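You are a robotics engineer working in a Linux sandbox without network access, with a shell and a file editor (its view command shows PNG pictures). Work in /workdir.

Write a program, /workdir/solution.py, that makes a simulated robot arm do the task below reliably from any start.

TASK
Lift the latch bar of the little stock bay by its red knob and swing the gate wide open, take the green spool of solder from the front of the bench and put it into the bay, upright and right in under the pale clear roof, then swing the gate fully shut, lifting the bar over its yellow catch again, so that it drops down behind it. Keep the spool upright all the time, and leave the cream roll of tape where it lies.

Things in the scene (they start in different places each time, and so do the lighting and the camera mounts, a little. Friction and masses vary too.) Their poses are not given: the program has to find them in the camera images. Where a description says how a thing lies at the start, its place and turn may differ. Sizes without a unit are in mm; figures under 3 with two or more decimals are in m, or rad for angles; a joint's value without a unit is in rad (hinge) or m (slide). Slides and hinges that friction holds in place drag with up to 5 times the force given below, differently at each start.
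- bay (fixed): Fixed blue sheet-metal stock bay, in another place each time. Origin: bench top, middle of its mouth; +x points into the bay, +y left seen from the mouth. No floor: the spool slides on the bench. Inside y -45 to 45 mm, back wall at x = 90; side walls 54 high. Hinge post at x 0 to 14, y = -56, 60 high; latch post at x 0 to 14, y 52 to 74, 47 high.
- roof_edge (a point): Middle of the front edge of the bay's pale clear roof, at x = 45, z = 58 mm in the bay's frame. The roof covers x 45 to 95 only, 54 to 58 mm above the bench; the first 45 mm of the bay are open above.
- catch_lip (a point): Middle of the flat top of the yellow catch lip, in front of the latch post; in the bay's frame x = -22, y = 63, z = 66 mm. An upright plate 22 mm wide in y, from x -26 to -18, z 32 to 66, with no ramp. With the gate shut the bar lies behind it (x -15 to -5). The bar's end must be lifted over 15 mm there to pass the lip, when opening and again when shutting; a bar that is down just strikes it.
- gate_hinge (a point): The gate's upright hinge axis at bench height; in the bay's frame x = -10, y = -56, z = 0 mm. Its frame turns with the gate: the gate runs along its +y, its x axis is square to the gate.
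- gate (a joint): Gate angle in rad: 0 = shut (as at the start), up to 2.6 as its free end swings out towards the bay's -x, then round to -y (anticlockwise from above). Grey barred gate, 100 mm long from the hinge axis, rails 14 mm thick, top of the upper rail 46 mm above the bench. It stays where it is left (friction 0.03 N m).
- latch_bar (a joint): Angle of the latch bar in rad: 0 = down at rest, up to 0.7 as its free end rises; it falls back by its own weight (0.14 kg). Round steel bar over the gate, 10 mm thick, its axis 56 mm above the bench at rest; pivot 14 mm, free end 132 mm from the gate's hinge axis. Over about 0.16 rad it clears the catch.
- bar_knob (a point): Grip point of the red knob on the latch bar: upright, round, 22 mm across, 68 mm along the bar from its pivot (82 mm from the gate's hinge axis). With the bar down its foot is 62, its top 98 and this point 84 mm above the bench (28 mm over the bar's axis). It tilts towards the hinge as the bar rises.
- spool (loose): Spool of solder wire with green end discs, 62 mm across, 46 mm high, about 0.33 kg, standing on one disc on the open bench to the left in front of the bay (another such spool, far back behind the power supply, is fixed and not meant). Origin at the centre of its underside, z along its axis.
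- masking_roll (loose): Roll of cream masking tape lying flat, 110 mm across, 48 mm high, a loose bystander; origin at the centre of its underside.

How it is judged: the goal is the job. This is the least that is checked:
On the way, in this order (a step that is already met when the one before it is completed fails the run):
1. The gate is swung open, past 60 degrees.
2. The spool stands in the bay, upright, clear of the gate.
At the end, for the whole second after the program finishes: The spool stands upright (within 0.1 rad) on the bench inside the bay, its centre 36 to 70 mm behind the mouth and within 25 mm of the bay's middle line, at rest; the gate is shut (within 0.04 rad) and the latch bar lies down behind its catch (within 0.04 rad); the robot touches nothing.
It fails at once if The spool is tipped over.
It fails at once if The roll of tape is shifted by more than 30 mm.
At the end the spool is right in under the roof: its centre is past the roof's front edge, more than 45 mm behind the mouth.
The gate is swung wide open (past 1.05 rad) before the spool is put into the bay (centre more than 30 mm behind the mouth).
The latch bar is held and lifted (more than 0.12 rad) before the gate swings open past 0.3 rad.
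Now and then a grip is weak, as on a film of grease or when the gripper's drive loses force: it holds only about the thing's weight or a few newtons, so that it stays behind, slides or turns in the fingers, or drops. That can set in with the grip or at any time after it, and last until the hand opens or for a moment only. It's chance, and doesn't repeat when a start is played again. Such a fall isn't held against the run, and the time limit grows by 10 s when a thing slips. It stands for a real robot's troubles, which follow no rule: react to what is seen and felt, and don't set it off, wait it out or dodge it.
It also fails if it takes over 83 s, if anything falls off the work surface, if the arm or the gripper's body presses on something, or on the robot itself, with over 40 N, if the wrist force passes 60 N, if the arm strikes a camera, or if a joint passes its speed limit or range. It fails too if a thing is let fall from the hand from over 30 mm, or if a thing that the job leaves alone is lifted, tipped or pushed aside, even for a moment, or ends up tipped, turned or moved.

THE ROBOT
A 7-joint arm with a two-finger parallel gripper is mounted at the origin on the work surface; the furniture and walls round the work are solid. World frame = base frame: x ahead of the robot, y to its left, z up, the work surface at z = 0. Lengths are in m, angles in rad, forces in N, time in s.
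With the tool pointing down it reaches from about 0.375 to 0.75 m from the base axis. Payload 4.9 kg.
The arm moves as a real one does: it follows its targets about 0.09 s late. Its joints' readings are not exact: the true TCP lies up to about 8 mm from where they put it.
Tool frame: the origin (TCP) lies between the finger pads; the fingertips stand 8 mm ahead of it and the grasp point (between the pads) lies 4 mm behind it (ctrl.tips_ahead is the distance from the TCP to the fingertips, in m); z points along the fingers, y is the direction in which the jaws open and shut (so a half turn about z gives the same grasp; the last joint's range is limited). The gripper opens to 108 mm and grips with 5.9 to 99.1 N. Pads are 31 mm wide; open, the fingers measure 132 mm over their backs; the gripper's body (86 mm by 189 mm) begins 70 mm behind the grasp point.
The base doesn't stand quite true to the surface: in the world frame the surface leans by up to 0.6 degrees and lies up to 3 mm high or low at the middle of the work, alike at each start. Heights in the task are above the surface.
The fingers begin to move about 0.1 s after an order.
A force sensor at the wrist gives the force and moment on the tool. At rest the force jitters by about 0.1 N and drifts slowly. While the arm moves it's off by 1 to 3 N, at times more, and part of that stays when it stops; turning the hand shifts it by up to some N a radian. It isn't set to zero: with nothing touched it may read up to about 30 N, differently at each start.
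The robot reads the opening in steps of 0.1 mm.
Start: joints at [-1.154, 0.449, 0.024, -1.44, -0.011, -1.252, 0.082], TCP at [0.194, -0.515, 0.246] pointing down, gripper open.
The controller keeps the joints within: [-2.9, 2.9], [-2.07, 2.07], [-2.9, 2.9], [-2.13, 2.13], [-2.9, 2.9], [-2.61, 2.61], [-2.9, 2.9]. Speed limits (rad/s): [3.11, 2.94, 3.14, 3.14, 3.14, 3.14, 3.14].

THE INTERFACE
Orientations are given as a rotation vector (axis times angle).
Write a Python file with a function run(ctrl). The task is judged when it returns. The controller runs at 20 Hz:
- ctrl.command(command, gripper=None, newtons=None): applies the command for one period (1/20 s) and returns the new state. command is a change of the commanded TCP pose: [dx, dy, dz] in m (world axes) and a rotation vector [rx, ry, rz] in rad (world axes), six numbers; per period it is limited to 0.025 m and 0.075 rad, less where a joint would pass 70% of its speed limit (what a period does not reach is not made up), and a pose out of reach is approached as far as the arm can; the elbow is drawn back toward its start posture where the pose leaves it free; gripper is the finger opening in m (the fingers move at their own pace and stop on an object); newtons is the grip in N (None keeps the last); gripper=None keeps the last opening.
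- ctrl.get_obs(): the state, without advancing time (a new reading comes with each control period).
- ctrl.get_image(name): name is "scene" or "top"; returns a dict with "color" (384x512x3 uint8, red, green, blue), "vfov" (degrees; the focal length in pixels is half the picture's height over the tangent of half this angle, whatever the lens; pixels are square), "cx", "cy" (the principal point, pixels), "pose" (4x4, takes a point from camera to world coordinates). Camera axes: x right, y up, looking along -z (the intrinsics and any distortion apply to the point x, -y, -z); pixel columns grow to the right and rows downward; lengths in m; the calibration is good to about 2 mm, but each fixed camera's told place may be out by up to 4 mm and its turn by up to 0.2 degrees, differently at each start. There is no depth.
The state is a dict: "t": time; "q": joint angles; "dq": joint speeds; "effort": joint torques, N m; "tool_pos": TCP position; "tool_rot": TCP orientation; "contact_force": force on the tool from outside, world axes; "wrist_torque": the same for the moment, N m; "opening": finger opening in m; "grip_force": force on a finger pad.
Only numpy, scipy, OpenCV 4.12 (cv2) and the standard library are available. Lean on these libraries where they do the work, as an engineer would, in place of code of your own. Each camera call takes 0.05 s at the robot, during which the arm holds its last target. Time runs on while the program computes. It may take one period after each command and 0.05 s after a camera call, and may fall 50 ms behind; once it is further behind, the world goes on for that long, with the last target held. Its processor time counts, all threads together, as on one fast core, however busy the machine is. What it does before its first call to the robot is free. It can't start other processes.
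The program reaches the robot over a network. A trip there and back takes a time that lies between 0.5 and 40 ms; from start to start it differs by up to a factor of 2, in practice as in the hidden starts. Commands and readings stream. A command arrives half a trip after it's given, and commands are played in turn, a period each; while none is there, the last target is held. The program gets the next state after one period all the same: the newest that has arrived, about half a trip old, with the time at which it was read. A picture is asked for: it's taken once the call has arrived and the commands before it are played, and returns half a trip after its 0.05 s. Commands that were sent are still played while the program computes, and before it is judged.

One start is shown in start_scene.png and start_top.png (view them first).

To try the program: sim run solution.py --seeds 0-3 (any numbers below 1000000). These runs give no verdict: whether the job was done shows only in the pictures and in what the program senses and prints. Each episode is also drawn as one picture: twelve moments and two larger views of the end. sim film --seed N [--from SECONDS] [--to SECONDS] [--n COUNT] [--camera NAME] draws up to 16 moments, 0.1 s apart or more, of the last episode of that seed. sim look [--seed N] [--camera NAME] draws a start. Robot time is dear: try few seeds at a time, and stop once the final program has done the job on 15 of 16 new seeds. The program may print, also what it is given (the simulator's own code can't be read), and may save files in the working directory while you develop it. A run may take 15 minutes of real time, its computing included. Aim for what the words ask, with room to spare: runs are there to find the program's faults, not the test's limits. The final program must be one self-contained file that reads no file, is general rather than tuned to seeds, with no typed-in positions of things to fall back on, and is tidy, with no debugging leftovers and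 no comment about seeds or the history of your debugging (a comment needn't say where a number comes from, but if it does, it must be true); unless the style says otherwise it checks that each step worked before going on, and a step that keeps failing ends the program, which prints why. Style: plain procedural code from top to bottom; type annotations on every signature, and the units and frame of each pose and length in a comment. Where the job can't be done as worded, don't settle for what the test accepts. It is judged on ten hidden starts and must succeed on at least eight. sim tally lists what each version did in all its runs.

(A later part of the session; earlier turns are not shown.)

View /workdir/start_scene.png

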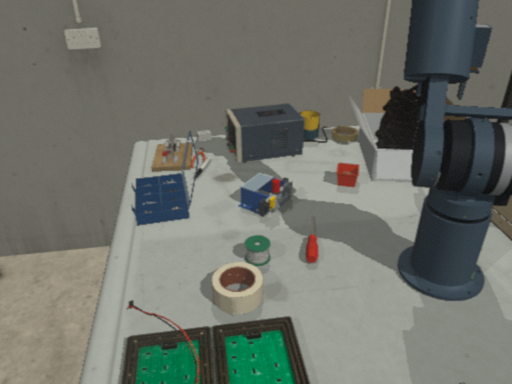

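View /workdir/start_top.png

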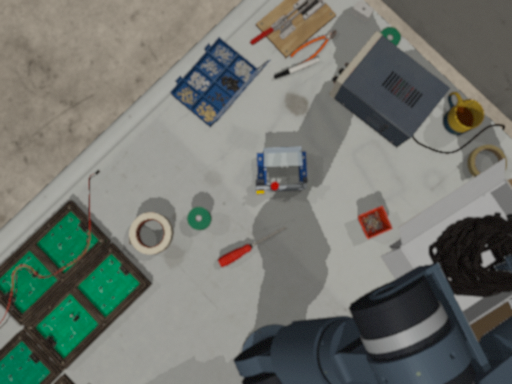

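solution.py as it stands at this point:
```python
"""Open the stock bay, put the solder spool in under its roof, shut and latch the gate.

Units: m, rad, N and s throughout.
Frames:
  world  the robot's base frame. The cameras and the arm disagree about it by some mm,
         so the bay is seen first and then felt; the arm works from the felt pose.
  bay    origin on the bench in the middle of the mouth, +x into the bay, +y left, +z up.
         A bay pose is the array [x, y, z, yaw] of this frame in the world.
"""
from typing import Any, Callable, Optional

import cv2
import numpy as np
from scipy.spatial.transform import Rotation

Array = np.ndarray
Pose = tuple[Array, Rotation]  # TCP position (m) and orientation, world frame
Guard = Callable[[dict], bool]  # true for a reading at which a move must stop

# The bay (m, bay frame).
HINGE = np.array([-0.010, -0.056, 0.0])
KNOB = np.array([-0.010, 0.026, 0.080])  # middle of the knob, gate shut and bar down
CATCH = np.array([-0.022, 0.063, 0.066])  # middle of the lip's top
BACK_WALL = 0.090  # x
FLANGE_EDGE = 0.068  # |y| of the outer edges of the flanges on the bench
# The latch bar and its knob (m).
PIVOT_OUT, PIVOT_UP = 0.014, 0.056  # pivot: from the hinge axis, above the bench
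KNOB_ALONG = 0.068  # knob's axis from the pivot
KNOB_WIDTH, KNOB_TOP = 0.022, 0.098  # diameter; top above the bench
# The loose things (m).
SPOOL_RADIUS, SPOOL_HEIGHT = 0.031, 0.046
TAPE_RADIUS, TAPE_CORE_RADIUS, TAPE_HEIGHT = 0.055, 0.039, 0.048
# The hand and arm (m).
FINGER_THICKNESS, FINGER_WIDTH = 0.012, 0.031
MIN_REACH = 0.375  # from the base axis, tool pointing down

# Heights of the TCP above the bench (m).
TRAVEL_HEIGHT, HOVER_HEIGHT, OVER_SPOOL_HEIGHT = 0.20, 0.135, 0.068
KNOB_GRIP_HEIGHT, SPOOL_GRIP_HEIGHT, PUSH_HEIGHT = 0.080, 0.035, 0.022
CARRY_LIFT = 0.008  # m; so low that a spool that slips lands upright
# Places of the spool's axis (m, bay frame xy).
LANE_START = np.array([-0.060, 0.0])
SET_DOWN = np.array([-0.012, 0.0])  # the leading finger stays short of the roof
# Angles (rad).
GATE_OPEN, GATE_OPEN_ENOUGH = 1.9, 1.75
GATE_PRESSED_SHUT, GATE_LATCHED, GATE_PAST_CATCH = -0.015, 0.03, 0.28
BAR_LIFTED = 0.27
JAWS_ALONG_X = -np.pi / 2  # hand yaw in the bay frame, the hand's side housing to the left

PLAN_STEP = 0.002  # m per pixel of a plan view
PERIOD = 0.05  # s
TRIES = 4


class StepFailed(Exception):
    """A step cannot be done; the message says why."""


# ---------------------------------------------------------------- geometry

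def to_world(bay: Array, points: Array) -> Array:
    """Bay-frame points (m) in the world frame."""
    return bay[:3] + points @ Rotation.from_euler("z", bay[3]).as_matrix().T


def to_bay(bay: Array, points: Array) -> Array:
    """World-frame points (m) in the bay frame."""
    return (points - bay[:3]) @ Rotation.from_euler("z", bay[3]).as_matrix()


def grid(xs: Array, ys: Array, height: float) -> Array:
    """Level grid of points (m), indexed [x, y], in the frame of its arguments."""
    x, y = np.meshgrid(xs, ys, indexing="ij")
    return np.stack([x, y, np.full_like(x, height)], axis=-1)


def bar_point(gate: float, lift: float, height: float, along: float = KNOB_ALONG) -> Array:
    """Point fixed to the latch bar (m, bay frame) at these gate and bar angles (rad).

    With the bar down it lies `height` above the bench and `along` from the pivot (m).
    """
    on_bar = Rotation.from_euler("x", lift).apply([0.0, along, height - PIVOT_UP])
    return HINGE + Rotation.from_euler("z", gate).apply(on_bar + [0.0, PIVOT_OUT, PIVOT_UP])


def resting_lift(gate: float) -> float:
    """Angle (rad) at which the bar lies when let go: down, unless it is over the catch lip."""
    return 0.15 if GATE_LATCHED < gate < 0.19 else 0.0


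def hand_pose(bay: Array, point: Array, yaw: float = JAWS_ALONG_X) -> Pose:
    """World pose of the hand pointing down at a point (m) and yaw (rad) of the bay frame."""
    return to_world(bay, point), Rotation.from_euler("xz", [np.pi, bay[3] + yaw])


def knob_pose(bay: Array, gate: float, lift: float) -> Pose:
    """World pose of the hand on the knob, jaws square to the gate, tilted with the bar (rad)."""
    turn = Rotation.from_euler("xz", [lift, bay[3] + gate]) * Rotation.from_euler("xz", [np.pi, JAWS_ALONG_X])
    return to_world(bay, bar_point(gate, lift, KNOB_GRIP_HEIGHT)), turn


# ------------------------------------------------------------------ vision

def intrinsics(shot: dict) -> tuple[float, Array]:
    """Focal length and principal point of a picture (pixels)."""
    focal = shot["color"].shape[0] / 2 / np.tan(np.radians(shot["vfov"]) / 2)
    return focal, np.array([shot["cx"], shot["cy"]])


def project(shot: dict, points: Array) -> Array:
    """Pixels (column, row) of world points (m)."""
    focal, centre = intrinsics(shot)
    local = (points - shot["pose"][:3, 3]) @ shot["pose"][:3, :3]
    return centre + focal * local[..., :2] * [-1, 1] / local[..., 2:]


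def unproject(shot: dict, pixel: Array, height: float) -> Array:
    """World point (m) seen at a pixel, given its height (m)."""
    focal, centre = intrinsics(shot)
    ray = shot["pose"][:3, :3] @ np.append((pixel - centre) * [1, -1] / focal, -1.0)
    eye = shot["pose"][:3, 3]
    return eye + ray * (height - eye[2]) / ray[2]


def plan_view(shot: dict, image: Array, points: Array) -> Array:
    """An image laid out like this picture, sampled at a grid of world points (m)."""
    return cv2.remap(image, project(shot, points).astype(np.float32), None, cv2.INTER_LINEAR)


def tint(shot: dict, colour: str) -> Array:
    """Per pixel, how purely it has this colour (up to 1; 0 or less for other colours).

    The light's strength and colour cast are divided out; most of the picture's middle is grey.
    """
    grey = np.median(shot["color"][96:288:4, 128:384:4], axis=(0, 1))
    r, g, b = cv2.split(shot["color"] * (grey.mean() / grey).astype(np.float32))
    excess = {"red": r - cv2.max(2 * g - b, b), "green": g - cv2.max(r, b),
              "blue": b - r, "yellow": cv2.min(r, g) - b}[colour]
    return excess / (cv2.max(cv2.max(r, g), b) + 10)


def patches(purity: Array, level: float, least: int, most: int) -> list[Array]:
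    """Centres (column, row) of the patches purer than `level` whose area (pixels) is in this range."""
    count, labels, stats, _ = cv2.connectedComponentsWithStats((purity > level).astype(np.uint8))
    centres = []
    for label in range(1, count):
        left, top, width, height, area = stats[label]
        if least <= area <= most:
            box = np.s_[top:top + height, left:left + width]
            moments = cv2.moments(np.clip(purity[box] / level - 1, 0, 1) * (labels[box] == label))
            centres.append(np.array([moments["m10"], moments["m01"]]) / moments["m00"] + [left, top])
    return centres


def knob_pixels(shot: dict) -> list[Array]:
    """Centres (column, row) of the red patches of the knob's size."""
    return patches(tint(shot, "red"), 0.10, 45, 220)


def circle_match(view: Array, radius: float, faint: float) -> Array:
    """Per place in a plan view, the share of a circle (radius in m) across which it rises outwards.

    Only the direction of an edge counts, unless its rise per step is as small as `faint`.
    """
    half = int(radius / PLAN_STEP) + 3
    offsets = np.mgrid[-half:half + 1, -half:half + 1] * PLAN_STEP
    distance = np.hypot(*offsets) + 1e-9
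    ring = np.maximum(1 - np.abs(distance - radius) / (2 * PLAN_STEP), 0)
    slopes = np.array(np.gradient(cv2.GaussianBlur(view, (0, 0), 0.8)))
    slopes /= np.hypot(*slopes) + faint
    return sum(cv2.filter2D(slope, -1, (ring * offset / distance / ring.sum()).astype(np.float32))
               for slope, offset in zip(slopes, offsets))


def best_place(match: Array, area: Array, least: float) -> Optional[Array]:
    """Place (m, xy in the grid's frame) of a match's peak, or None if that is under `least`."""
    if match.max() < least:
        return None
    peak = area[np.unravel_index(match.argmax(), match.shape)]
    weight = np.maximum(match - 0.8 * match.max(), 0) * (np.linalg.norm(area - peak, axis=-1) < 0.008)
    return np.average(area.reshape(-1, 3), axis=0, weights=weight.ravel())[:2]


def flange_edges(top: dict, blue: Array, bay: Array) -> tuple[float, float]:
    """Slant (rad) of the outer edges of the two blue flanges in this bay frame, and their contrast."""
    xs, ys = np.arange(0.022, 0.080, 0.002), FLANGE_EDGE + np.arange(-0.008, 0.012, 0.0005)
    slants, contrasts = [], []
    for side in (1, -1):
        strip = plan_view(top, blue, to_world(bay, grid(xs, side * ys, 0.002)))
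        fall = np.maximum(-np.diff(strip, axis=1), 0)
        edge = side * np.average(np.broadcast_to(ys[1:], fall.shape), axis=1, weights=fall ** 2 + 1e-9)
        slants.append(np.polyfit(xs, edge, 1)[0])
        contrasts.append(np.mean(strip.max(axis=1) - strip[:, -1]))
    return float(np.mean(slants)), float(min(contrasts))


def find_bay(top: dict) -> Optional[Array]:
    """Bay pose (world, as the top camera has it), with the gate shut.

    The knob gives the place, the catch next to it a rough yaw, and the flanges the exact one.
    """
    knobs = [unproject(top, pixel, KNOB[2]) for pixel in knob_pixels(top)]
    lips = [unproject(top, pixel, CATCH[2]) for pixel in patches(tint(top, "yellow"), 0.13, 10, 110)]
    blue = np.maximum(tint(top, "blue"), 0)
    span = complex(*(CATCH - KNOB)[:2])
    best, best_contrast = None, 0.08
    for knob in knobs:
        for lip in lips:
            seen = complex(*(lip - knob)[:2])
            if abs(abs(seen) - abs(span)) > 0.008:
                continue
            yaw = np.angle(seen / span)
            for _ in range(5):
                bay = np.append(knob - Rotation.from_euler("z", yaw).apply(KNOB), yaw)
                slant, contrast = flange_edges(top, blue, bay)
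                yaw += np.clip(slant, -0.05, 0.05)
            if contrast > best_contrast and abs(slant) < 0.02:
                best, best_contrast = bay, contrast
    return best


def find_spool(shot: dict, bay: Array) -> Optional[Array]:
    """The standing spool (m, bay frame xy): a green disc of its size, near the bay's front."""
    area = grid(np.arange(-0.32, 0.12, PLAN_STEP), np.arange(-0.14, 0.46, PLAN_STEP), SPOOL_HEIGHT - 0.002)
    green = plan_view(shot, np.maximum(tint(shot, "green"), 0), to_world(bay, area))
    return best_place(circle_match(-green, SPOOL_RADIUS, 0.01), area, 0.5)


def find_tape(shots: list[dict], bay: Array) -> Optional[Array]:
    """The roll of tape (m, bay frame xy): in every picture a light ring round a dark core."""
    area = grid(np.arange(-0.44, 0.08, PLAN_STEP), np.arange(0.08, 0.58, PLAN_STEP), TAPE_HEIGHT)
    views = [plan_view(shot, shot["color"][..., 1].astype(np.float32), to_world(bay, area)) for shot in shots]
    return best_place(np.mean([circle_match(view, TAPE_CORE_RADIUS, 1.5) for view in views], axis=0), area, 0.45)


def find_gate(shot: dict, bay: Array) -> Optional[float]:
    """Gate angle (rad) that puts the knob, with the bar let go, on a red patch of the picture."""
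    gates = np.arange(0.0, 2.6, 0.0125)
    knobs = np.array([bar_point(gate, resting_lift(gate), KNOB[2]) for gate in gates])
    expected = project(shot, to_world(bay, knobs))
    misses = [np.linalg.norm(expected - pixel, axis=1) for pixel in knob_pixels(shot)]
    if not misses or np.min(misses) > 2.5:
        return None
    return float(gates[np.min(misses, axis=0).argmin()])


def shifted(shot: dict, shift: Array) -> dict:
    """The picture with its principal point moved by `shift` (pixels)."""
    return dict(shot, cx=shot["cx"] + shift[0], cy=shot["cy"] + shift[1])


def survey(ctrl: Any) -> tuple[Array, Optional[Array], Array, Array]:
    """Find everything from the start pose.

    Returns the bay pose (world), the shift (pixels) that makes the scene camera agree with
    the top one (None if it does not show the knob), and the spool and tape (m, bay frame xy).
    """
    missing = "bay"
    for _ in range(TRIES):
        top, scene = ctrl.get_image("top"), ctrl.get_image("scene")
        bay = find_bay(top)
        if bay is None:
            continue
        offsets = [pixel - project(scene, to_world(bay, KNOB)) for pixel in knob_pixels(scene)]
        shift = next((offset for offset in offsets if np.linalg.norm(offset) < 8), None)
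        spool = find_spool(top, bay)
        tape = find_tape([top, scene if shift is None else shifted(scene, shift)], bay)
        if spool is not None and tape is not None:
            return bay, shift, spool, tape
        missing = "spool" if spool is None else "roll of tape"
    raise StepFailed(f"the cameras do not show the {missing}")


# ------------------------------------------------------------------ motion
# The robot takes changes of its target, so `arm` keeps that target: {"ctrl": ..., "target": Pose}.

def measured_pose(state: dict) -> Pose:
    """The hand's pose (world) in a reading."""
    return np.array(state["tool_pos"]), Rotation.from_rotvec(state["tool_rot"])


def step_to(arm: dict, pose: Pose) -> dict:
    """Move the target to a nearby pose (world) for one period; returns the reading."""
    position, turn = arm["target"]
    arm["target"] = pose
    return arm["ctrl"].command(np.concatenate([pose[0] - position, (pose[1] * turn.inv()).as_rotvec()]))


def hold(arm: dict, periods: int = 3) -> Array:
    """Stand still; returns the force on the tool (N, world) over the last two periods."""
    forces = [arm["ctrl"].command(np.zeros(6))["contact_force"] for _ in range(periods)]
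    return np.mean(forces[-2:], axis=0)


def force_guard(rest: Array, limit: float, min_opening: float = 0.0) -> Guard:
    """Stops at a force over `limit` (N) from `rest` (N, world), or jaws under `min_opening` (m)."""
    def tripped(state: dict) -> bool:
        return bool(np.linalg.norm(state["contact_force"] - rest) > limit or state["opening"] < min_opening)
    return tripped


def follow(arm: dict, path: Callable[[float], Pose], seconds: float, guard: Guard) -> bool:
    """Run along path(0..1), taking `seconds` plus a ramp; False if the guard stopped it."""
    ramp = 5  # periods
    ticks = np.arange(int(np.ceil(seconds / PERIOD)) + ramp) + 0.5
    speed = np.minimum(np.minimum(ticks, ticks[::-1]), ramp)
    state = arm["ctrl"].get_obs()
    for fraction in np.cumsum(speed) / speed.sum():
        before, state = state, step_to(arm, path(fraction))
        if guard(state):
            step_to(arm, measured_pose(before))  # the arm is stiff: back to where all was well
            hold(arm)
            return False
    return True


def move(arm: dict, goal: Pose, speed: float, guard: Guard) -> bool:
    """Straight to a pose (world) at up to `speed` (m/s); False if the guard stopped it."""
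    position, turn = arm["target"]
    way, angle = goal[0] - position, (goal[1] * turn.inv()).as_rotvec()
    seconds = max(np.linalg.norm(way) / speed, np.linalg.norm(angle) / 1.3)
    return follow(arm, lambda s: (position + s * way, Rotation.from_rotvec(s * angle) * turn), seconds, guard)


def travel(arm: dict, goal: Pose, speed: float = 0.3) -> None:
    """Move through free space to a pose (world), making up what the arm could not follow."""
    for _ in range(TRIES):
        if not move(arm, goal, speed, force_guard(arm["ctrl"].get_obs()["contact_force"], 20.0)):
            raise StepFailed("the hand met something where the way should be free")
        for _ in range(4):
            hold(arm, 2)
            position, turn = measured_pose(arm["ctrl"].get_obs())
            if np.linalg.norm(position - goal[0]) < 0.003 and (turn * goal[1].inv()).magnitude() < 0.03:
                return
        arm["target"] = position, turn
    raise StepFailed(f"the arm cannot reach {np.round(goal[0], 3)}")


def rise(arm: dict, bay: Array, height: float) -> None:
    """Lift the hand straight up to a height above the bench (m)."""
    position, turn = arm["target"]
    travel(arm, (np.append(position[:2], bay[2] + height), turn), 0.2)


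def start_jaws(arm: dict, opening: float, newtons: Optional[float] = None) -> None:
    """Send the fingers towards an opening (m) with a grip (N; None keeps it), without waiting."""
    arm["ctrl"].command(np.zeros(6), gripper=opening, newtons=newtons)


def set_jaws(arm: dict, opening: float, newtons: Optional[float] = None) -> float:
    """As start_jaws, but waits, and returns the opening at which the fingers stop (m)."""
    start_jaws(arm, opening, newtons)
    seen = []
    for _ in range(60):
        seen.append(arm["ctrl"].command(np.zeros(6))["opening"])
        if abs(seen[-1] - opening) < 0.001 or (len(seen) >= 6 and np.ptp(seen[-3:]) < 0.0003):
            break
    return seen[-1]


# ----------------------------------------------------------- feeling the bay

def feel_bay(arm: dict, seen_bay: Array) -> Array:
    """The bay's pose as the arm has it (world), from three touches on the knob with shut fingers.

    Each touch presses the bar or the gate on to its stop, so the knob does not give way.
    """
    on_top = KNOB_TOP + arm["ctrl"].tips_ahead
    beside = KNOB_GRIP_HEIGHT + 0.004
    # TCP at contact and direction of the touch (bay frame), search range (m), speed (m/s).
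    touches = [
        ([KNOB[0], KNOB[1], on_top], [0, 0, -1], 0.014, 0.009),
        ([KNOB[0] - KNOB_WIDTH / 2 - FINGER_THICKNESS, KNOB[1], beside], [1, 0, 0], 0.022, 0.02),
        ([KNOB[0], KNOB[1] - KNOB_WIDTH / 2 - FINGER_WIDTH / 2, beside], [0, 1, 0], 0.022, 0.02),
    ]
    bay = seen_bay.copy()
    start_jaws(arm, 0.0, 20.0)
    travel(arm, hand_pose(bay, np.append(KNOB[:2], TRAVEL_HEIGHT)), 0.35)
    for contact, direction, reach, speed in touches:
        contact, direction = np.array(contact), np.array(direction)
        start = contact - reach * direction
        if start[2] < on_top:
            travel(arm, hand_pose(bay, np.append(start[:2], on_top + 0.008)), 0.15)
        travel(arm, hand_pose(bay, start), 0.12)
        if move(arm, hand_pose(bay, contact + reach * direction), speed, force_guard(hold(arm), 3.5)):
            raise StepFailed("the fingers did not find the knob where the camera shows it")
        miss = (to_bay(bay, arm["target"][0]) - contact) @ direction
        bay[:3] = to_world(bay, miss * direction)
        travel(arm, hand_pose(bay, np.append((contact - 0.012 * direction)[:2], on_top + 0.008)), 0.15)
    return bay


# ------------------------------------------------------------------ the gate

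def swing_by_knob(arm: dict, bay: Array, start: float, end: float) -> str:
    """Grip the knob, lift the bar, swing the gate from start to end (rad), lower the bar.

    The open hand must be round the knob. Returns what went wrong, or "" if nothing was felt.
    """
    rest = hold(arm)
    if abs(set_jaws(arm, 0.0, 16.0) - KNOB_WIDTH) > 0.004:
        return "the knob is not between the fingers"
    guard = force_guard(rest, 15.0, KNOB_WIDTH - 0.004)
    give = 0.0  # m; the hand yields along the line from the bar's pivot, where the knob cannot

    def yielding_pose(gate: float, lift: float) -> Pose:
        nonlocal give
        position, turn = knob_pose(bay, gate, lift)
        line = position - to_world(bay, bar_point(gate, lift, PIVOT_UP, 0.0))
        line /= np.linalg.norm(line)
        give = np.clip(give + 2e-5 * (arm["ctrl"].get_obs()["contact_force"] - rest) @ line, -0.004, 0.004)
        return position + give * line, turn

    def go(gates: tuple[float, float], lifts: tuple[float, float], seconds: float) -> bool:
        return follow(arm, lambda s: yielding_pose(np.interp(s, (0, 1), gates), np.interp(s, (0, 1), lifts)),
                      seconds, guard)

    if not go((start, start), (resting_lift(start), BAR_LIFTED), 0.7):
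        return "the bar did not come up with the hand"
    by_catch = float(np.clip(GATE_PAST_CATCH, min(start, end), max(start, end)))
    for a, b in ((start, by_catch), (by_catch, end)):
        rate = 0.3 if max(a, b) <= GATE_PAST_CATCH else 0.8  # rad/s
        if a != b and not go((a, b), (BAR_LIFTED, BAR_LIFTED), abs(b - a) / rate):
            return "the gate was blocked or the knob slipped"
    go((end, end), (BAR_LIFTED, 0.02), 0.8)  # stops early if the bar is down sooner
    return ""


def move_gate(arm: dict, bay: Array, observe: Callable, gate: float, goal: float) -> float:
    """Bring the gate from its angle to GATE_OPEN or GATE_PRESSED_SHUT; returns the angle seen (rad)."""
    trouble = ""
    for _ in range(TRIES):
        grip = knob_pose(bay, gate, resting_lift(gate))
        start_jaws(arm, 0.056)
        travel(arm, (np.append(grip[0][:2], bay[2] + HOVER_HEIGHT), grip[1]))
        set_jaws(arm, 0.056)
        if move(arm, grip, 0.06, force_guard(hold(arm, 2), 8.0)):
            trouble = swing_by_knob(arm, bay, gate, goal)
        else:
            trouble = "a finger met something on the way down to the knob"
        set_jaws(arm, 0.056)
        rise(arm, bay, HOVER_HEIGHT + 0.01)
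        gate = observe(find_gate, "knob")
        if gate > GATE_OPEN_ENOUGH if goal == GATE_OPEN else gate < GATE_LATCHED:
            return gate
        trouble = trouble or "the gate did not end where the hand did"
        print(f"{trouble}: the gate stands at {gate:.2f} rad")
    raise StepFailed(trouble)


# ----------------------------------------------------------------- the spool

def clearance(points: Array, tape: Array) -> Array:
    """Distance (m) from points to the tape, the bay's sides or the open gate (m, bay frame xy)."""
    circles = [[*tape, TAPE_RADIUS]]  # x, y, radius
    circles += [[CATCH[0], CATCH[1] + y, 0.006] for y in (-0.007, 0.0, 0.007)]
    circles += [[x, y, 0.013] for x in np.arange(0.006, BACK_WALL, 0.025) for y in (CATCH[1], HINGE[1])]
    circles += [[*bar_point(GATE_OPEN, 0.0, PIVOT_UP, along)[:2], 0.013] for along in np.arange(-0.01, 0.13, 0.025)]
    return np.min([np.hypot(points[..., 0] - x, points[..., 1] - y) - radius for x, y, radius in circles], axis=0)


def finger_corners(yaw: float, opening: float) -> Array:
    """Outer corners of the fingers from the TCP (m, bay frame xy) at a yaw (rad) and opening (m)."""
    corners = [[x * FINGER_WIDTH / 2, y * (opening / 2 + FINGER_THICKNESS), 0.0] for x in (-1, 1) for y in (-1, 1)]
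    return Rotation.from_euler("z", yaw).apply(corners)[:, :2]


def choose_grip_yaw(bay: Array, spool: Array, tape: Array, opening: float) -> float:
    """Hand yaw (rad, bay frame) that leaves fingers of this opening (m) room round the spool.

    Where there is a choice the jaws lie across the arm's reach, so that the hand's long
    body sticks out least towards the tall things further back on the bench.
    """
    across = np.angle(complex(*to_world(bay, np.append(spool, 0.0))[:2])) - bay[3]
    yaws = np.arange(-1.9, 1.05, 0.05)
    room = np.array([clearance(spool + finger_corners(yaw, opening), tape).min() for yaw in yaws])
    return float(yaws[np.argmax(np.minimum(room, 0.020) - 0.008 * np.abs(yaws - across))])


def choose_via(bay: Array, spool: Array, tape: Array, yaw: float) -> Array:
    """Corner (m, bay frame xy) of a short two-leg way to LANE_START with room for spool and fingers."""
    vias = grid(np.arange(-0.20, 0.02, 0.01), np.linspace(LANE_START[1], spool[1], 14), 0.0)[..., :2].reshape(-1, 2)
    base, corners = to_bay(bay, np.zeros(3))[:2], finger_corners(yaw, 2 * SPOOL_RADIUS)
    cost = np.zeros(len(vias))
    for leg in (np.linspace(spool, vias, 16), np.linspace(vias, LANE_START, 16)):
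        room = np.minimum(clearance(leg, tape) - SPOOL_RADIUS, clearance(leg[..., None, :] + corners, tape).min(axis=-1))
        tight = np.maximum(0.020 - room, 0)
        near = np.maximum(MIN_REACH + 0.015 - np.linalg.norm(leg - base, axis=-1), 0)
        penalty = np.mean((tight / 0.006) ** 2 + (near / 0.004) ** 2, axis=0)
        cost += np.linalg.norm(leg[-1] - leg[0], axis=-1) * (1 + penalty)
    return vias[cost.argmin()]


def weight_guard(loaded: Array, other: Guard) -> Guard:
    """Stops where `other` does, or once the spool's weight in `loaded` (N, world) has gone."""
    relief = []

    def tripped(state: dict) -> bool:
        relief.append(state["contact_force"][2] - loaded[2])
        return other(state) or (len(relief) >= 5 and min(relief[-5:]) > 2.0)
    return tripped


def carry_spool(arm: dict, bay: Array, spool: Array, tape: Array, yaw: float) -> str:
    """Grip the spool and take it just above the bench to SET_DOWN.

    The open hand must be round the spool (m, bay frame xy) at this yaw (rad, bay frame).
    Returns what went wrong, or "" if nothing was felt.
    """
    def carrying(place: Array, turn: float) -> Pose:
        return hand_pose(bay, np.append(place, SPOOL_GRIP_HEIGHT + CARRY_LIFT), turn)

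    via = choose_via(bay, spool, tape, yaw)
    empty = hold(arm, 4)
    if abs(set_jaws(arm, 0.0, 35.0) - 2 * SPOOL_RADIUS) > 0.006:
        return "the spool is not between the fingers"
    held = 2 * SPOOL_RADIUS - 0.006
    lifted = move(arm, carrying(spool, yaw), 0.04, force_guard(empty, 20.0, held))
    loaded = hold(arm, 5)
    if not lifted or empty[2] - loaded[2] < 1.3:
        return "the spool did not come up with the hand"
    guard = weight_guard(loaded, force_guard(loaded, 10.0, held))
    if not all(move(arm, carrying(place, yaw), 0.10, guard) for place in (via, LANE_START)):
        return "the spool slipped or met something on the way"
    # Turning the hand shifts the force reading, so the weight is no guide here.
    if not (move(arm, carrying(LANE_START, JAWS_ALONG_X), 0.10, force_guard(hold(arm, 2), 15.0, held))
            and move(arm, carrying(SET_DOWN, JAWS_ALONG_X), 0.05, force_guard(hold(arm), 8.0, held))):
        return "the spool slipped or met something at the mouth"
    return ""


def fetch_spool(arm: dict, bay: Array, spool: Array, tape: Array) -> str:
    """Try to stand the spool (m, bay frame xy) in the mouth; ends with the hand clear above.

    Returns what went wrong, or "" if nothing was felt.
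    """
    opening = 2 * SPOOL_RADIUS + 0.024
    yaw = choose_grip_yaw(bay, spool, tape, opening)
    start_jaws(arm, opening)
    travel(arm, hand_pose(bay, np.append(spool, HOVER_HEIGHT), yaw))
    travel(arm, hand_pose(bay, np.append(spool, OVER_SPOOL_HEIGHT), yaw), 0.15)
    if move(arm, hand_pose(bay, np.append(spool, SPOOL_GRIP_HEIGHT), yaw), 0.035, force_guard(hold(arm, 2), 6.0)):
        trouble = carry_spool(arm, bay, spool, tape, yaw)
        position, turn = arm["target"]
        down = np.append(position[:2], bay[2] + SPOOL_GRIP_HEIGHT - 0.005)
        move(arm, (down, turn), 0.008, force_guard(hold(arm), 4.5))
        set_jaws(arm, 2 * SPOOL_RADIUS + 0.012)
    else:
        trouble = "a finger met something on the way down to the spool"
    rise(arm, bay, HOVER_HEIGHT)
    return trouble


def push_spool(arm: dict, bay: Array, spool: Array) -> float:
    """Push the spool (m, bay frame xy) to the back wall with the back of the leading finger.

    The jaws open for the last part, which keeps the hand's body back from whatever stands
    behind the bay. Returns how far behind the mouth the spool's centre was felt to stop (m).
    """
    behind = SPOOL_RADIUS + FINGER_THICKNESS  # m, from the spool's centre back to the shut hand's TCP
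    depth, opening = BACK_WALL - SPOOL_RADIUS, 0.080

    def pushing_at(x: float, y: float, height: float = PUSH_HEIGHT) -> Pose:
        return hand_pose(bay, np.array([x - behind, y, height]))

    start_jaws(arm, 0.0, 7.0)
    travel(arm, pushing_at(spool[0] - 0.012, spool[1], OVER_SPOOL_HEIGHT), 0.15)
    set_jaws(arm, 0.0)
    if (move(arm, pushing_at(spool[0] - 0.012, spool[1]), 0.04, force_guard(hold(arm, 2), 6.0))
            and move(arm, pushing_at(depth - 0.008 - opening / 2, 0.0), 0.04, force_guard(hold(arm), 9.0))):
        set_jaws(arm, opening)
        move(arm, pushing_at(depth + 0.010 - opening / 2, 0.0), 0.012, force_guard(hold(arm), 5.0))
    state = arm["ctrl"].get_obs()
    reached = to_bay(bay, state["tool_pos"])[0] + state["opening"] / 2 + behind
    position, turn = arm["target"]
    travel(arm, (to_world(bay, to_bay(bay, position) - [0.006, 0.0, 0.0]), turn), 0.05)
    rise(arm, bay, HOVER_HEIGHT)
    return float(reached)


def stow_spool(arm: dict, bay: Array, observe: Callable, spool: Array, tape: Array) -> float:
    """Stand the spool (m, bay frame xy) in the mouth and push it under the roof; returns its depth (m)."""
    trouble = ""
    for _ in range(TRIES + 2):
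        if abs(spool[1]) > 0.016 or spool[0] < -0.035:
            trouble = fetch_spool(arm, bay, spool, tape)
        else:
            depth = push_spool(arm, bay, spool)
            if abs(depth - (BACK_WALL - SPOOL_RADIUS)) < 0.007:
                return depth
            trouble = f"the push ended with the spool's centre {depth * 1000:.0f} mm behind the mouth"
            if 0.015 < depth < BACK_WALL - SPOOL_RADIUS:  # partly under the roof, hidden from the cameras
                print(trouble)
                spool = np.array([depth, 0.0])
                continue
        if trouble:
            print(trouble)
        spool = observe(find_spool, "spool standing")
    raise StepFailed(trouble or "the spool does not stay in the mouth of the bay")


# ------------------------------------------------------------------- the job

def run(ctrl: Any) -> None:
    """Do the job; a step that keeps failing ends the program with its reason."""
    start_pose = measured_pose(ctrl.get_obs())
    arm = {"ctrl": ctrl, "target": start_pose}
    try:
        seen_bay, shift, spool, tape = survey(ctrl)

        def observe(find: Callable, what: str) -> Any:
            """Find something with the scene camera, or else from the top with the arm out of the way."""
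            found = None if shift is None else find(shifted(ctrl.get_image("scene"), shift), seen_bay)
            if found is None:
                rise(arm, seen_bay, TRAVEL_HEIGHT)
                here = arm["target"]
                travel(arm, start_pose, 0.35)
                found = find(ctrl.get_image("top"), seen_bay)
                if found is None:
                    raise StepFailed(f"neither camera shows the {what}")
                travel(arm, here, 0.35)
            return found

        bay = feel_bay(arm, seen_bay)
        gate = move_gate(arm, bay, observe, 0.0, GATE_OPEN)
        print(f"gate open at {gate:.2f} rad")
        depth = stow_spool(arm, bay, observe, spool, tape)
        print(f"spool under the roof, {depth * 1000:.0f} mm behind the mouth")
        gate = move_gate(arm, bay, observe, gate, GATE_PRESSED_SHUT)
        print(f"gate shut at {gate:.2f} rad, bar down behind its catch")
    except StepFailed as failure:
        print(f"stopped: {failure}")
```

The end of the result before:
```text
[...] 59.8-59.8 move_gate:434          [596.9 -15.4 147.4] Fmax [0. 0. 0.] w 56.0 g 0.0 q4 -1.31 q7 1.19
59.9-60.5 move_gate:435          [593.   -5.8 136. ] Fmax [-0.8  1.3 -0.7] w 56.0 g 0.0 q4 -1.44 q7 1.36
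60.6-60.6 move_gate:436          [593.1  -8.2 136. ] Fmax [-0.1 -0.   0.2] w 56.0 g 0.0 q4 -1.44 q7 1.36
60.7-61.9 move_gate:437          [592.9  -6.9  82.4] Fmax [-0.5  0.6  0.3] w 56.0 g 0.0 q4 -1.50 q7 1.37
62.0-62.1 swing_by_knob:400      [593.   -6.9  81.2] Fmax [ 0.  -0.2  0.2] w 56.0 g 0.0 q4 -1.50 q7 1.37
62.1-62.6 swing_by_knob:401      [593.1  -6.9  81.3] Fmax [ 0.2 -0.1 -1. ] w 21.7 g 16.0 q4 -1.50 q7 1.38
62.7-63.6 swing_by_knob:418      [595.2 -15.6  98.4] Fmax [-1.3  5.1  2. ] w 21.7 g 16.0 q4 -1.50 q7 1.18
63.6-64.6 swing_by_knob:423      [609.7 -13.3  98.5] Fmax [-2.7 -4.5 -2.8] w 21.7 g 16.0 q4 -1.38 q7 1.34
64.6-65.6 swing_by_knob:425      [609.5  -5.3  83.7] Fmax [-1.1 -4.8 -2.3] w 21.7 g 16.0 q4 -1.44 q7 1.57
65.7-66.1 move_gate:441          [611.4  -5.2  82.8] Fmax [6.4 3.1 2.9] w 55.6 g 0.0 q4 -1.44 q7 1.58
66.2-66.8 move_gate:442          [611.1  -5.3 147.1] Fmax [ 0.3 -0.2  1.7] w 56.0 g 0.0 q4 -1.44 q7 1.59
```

```bash
cd /workdir; python3 - <<'E'
s=open('solution.py').read()
def r(a,b):
    global s
    assert a in s,a
    s=s.replace(a,b)
r('''# Angles (rad).''','''# Openings of the jaws (m).
ROUND_KNOB, ROUND_SPOOL, OFF_SPOOL, PUSH_OPENING = 0.056, 0.086, 0.074, 0.080
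# Angles (rad).''')
r("(arm, 0.056)","(arm, ROUND_KNOB)")
r('''    opening = 2 * SPOOL_RADIUS + 0.024
    yaw = choose_grip_yaw(bay, spool, tape, opening)
    start_jaws(arm, opening)
''','''    yaw = choose_grip_yaw(bay, spool, tape)
    start_jaws(arm, ROUND_SPOOL)
''')
r("set_jaws(arm, 2 * SPOOL_RADIUS + 0.012)","set_jaws(arm, OFF_SPOOL)")
r('''tape: Array, opening: float) -> float:
    """Hand yaw (rad, bay frame) that leaves fingers of this opening (m) room round the spool.''','''tape: Array) -> float:
    """Hand yaw (rad, bay frame) that leaves the open fingers room round the spool (m, bay frame xy).''')
r("finger_corners(yaw, opening), tape).min() for","finger_corners(yaw, ROUND_SPOOL), tape).min() for")
r("    depth, opening = BACK_WALL - SPOOL_RADIUS, 0.080\n","")
r("depth - 0.008 - opening / 2","STOWED - 0.008 - PUSH_OPENING / 2")
r("depth + 0.010 - opening / 2","STOWED + 0.010 - PUSH_OPENING / 2")
r("        set_jaws(arm, opening)\n","        set_jaws(arm, PUSH_OPENING)\n")
r("abs(depth - (BACK_WALL - SPOOL_RADIUS))","abs(depth - STOWED)")
r("depth < BACK_WALL - SPOOL_RADIUS:","depth < STOWED:")
r("short of the roof\n","short of the roof\nSTOWED = BACK_WALL - SPOOL_RADIUS  # x, against the back wall\n")
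r('''height: float = PUSH_HEIGHT) -> Pose:
''','''height: float = PUSH_HEIGHT) -> Pose:
        """World pose in which the shut hand touches a spool at x, y (m, bay frame)."""
''')
r('''turn: float) -> Pose:
''','''turn: float) -> Pose:
        """World pose that holds the spool over a place (m, bay frame xy) at a yaw (rad, bay frame)."""
''')
r('''lift: float) -> Pose:
        nonlocal''','''lift: float) -> Pose:
        """As knob_pose (world), eased along that line by the force felt there."""
        nonlocal''')
r('''seconds: float) -> bool:
        return follow''','''seconds: float) -> bool:
        """Take gate and bar from their first angles to their second (rad); False if stopped."""
        return follow''')
r("        if gate > GATE_OPEN_ENOUGH if goal == GATE_OPEN else gate < GATE_LATCHED:\n","        arrived = gate > GATE_OPEN_ENOUGH if goal == GATE_OPEN else gate < GATE_LATCHED\n        if arrived:\n")
r("    held = 2 * SPOOL_RADIUS - 0.006\n","    held = 2 * SPOOL_RADIUS - 0.006  # m; jaws closer than this have lost the spool\n")
r('''    on_top = KNOB_TOP + arm["ctrl"].tips_ahead
    beside = KNOB_GRIP_HEIGHT + 0.004
''','''    on_top, beside = KNOB_TOP + arm["ctrl"].tips_ahead, KNOB_GRIP_HEIGHT + 0.004  # m, TCP above the bench
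''')
r("def step_to","def step_to")
open('solution.py','w').write(s)
E
python3 -m pyflakes solution.py 2>/dev/null; awk 'length>120' solution.py; sim run solution.py --seeds 100-107
```

```text
        room = np.minimum(clearance(leg, tape) - SPOOL_RADIUS, clearance(leg[..., None, :] + corners, tape).min(axis=-1))
seed 100: ran (57.68 s)
  peaks (forces smoothed over 0.04 s; joint_speed as a share of its limit): {'wrist_N': 11.24, 'joint_speed': 0.43}
  printed:
    gate open at 1.94 rad
    spool under the roof, 59 mm behind the mouth
    gate shut at 0.01 rad, bar down behind its catch
seed 101: ran (55.53 s)
  peaks (forces smoothed over 0.04 s; joint_speed as a share of its limit): {'wrist_N': 12.28, 'joint_speed': 0.43}
  printed:
    gate open at 1.91 rad
    spool under the roof, 60 mm behind the mouth
    gate shut at 0.00 rad, bar down behind its catch
seed 102: ran (54.03 s)
  peaks (forces smoothed over 0.04 s; joint_speed as a share of its limit): {'wrist_N': 10.62, 'joint_speed': 0.41}
  printed:
    gate open at 1.91 rad
    spool under the roof, 60 mm behind the mouth
    gate shut at 0.00 rad, bar down behind its catch
seed 103: ran (55.78 s)
  peaks (forces smoothed over 0.04 s; joint_speed as a share of its limit): {'wrist_N': 13.6, 'joint_speed': 0.42}
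  printed:
    gate open at 1.89 rad
    spool under the roof, 60 mm behind the mouth
    gate shut at 0.00 rad, bar down behind its catch
seed 104: ran (54.77 s)
  peaks (forces smoothed over 0.04 s; joint_speed as a share of its limit): {'wrist_N': 13.94, 'joint_speed': 0.42}
  printed:
    gate open at 1.89 rad
    spool under the roof, 59 mm behind the mouth
    gate shut at 0.00 rad, bar down behind its catch
seed 105: ran (55.03 s)
  peaks (forces smoothed over 0.04 s; joint_speed as a share of its limit): {'wrist_N': 12.49, 'joint_speed': 0.42}
  printed:
    gate open at 1.90 rad
    spool under the roof, 60 mm behind the mouth
    gate shut at 0.01 rad, bar down behind its catch
seed 106: ran (56.52 s)
  peaks (forces smoothed over 0.04 s; joint_speed as a share of its limit): {'wrist_N': 13.49, 'joint_speed': 0.43}
  printed:
    gate open at 1.93 rad
    spool under the roof, 60 mm behind the mouth
    gate shut at 0.00 rad, bar down behind its catch
seed 107: ran (55.58 s)
  peaks (forces smoothed over 0.04 s; joint_speed as a share of its limit): {'wrist_N': 13.61, 'joint_speed': 0.43}
  printed:
    gate open at 1.93 rad
    spool under the roof, 59 mm behind the mouth
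    gate shut at 0.01 rad, bar down behind its catch
seed 100 drawn, picture: /workdir/pics/film_54_100.png
seed 101 drawn, picture: /workdir/pics/film_54_101.png
seed 102 drawn, picture: /workdir/pics/film_54_102.png
seed 103 drawn, picture: /workdir/pics/film_54_103.png
seed 104 drawn, picture: /workdir/pics/film_54_104.png
seed 105 drawn, picture: /workdir/pics/film_54_105.png
seed 106 drawn, picture: /workdir/pics/film_54_106.png
seed 107 drawn, picture: /workdir/pics/film_54_107.png
8 run
```

```bash
cd /workdir; sim run solution.py --seeds 108-115 | grep -v drawn; sim tally | tail -4; python3 - <<'E'
import cv2,glob,numpy as np
T=[]
for s in range(100,116):
    im=cv2.imread(sorted(glob.glob(f'pics/film_*_{s}.png'))[-1]); a=cv2.resize(im[835:1055,790:970],None,fx=2.2,fy=2.2,interpolation=2); cv2.putText(a,str(s),(4,20),0,.7,(0,255,255),2); T.append(a)
cv2.imwrite('o.png',np.vstack([np.hstack(T[r*4:r*4+4]) for r in range(4)]))
E
```

View /workdir/o.png

```text
seed 108: ran (55.42 s)
  peaks (forces smoothed over 0.04 s; joint_speed as a share of its limit): {'wrist_N': 12.95, 'joint_speed': 0.43}
  printed:
    gate open at 1.94 rad
    spool under the roof, 59 mm behind the mouth
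    gate shut at 0.01 rad, bar down behind its catch
seed 109: ran (57.62 s)
  peaks (forces smoothed over 0.04 s; joint_speed as a share of its limit): {'wrist_N': 11.19, 'joint_speed': 0.42}
  printed:
    gate open at 1.93 rad
    spool under the roof, 60 mm behind the mouth
    gate shut at 0.00 rad, bar down behind its catch
seed 110: ran (55.72 s)
  peaks (forces smoothed over 0.04 s; joint_speed as a share of its limit): {'wrist_N': 10.38, 'joint_speed': 0.43}
  printed:
    gate open at 1.94 rad
    spool under the roof, 59 mm behind the mouth
    gate shut at 0.00 rad, bar down behind its catch
seed 111: ran (57.3 s)
  peaks (forces smoothed over 0.04 s; joint_speed as a share of its limit): {'wrist_N': 10.58, 'joint_speed': 0.42}
  printed:
    gate open at 1.98 rad
    spool under the roof, 59 mm behind the mouth
    gate shut at 0.00 rad, bar down behind its catch
seed 112: ran (55.58 s)
  peaks (forces smoothed over 0.04 s; joint_speed as a share of its limit): {'wrist_N': 12.38, 'joint_speed': 0.45}
  printed:
    gate open at 1.94 rad
    spool under the roof, 59 mm behind the mouth
    gate shut at 0.01 rad, bar down behind its catch
seed 113: ran (57.29 s)
  peaks (forces smoothed over 0.04 s; joint_speed as a share of its limit): {'wrist_N': 10.84, 'joint_speed': 0.42}
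  printed:
    gate open at 1.96 rad
    spool under the roof, 59 mm behind the mouth
    gate shut at 0.00 rad, bar down behind its catch
seed 114: ran (68.73 s)
  peaks (forces smoothed over 0.04 s; joint_speed as a share of its limit): {'wrist_N': 29.1, 'joint_speed': 0.3}
  printed:
    gate open at 1.94 rad
    the spool slipped or met something on the way
    the spool slipped or met something on the way
    the spool slipped or met something on the way
    the spool slipped or met something on the way
    the spool slipped or met something on the way
    the spool slipped or met something on the way
    stopped: the spool slipped or met something on the way
seed 115: ran (55.72 s)
  peaks (forces smoothed over 0.04 s; joint_speed as a share of its limit): {'wrist_N': 12.07, 'joint_speed': 0.43}
  printed:
    gate open at 1.93 rad
    spool under the roof, 59 mm behind the mouth
    gate shut at 0.01 rad, bar down behind its catch
8 run
version 7, dev.py: 4 runs, on seeds 1-4; peak wrist force 14 N, highest fall 0 mm, largest shift of a thing to be left alone 0 mm
version 8, inj_a.py: 1 runs, on seeds 26; peak wrist force 17 N, highest fall 0 mm, largest shift of a thing to be left alone 0 mm
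version 9, inj_b.py: 1 runs, on seeds 25; peak wrist force 18 N, highest fall 0 mm, largest shift of a thing to be left alone 0 mm
version 10, solution.py as it stands: 16 runs, on seeds 100-115; peak wrist force 29 N, highest fall 0 mm, largest shift of a thing to be left alone 0 mm
```

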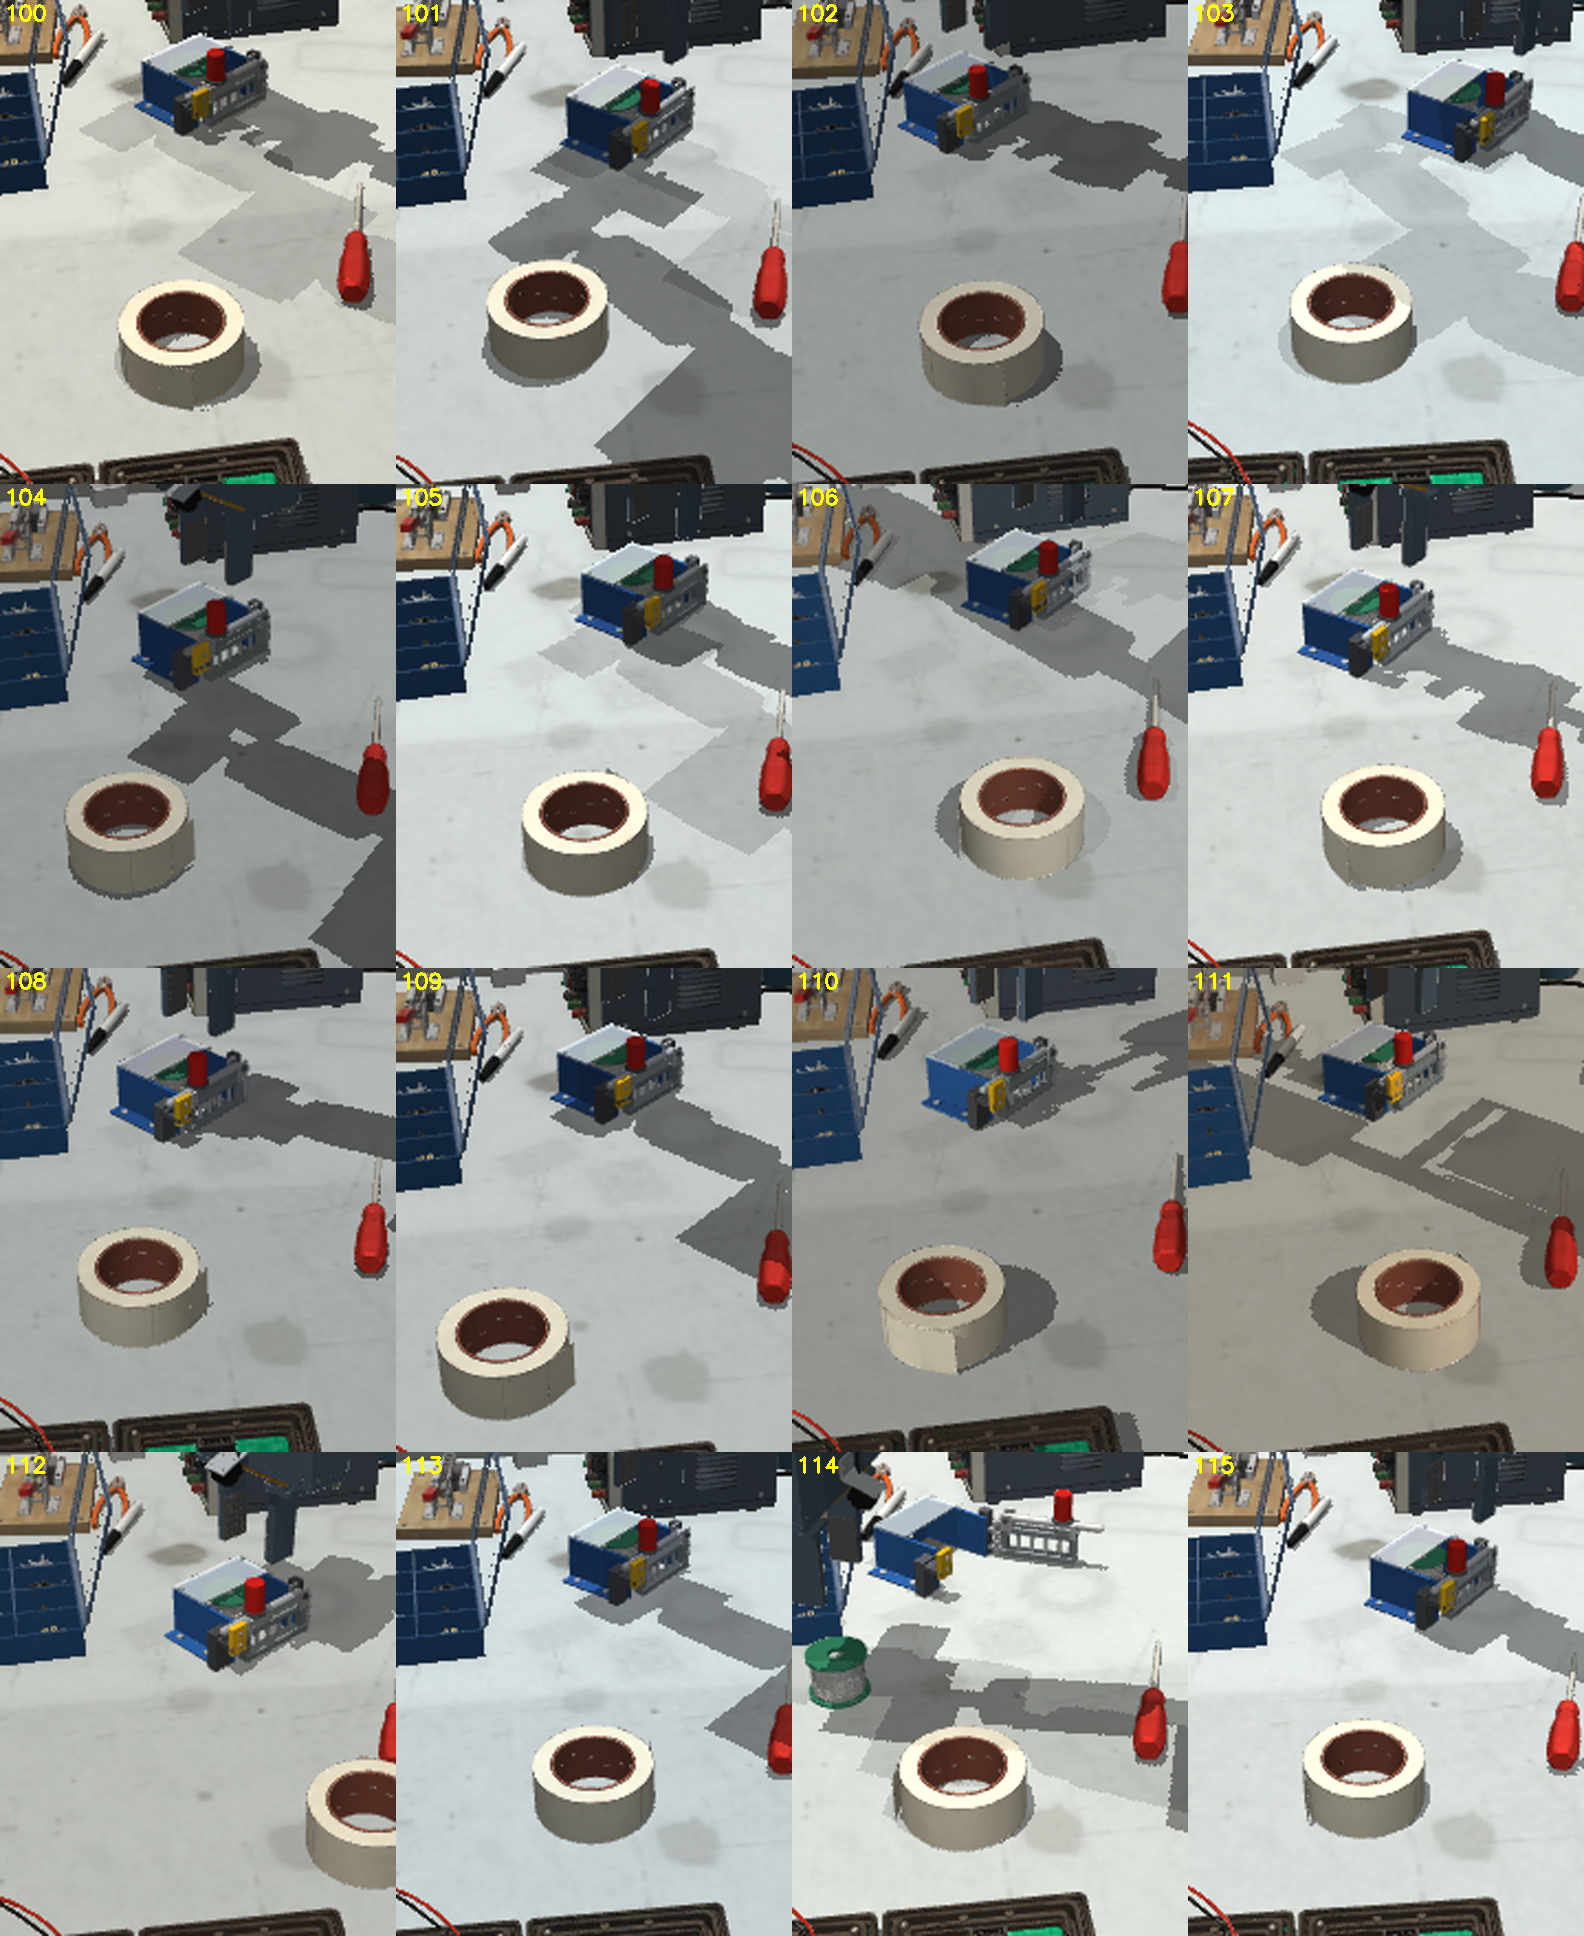

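```bash
cd /workdir; sim film --seed 114 --from 26 --to 30 --n 9 --camera scene; sim film --seed 114 --from 26 --to 30 --n 4 --camera top; ls -t pics | head -3
```

```text
picture: /workdir/pics/part_0_114.png
picture: /workdir/pics/part_1_114.png
part_1_114.png
part_0_114.png
film_62_115.png
```

View /workdir/pics/part_0_114.png

View /workdir/pics/part_1_114.png

```bash
cd /workdir; grep -n "DBG\|seed\|open(" solution.py; wc -l solution.py; sim tally | tail -1
```

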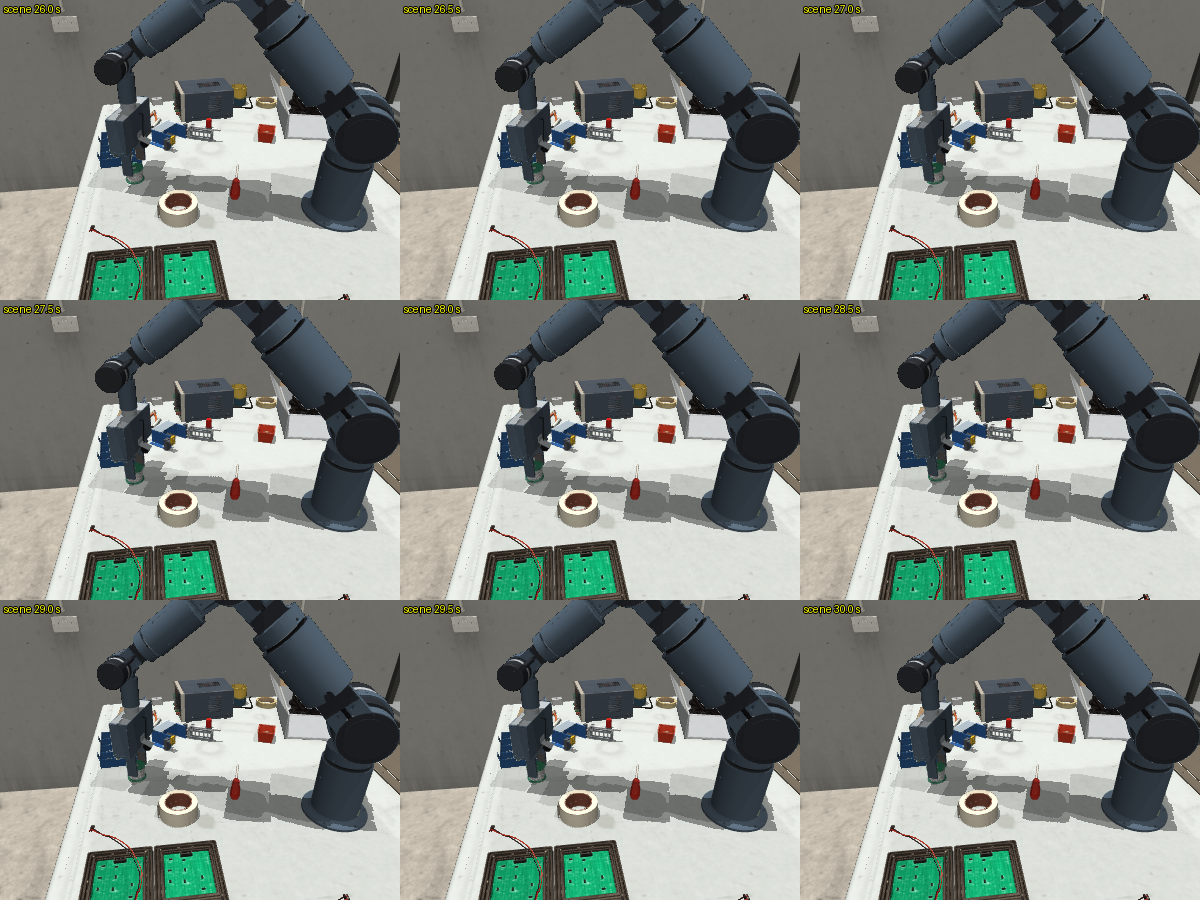

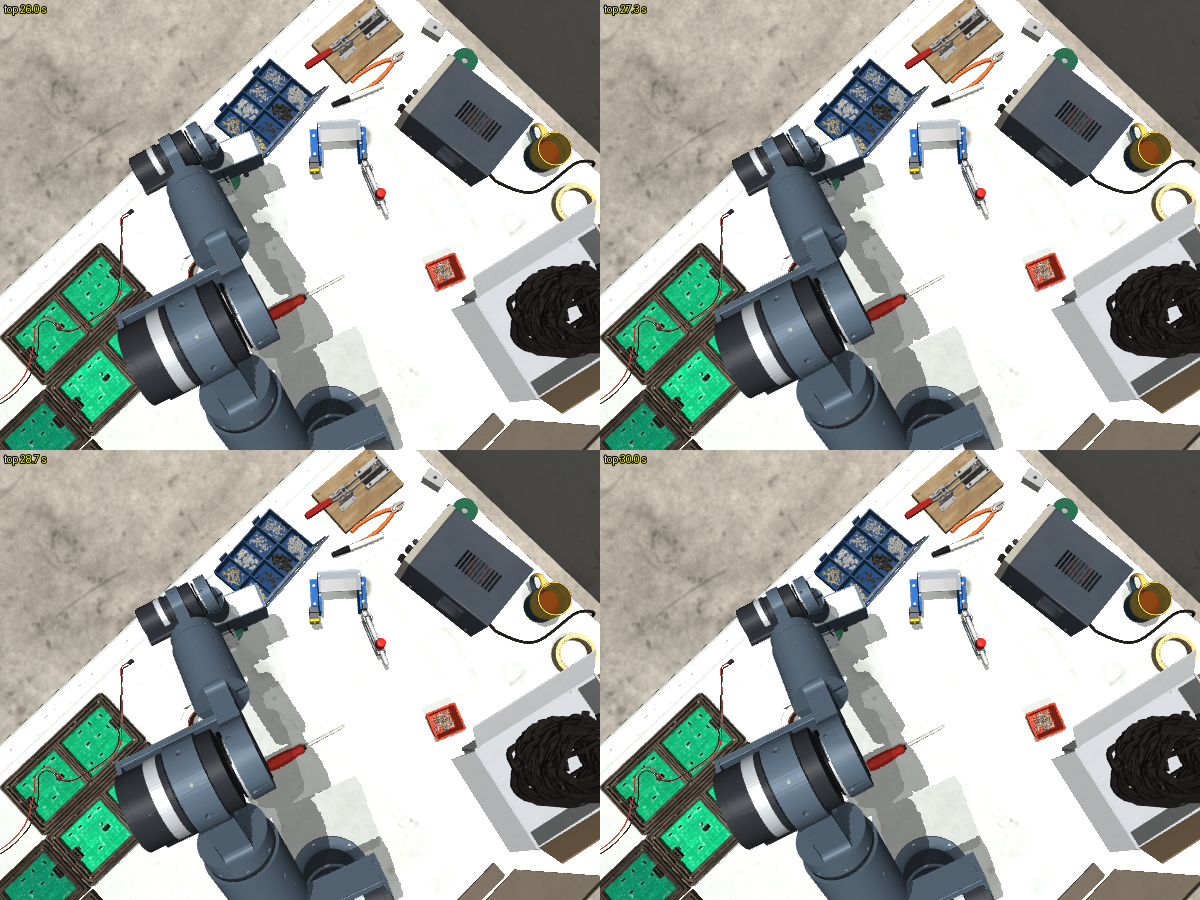

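```text
637 solution.py
version 10, solution.py as it stands: 16 runs, on seeds 100-115; peak wrist force 29 N, highest fall 0 mm, largest shift of a thing to be left alone 0 mm
```

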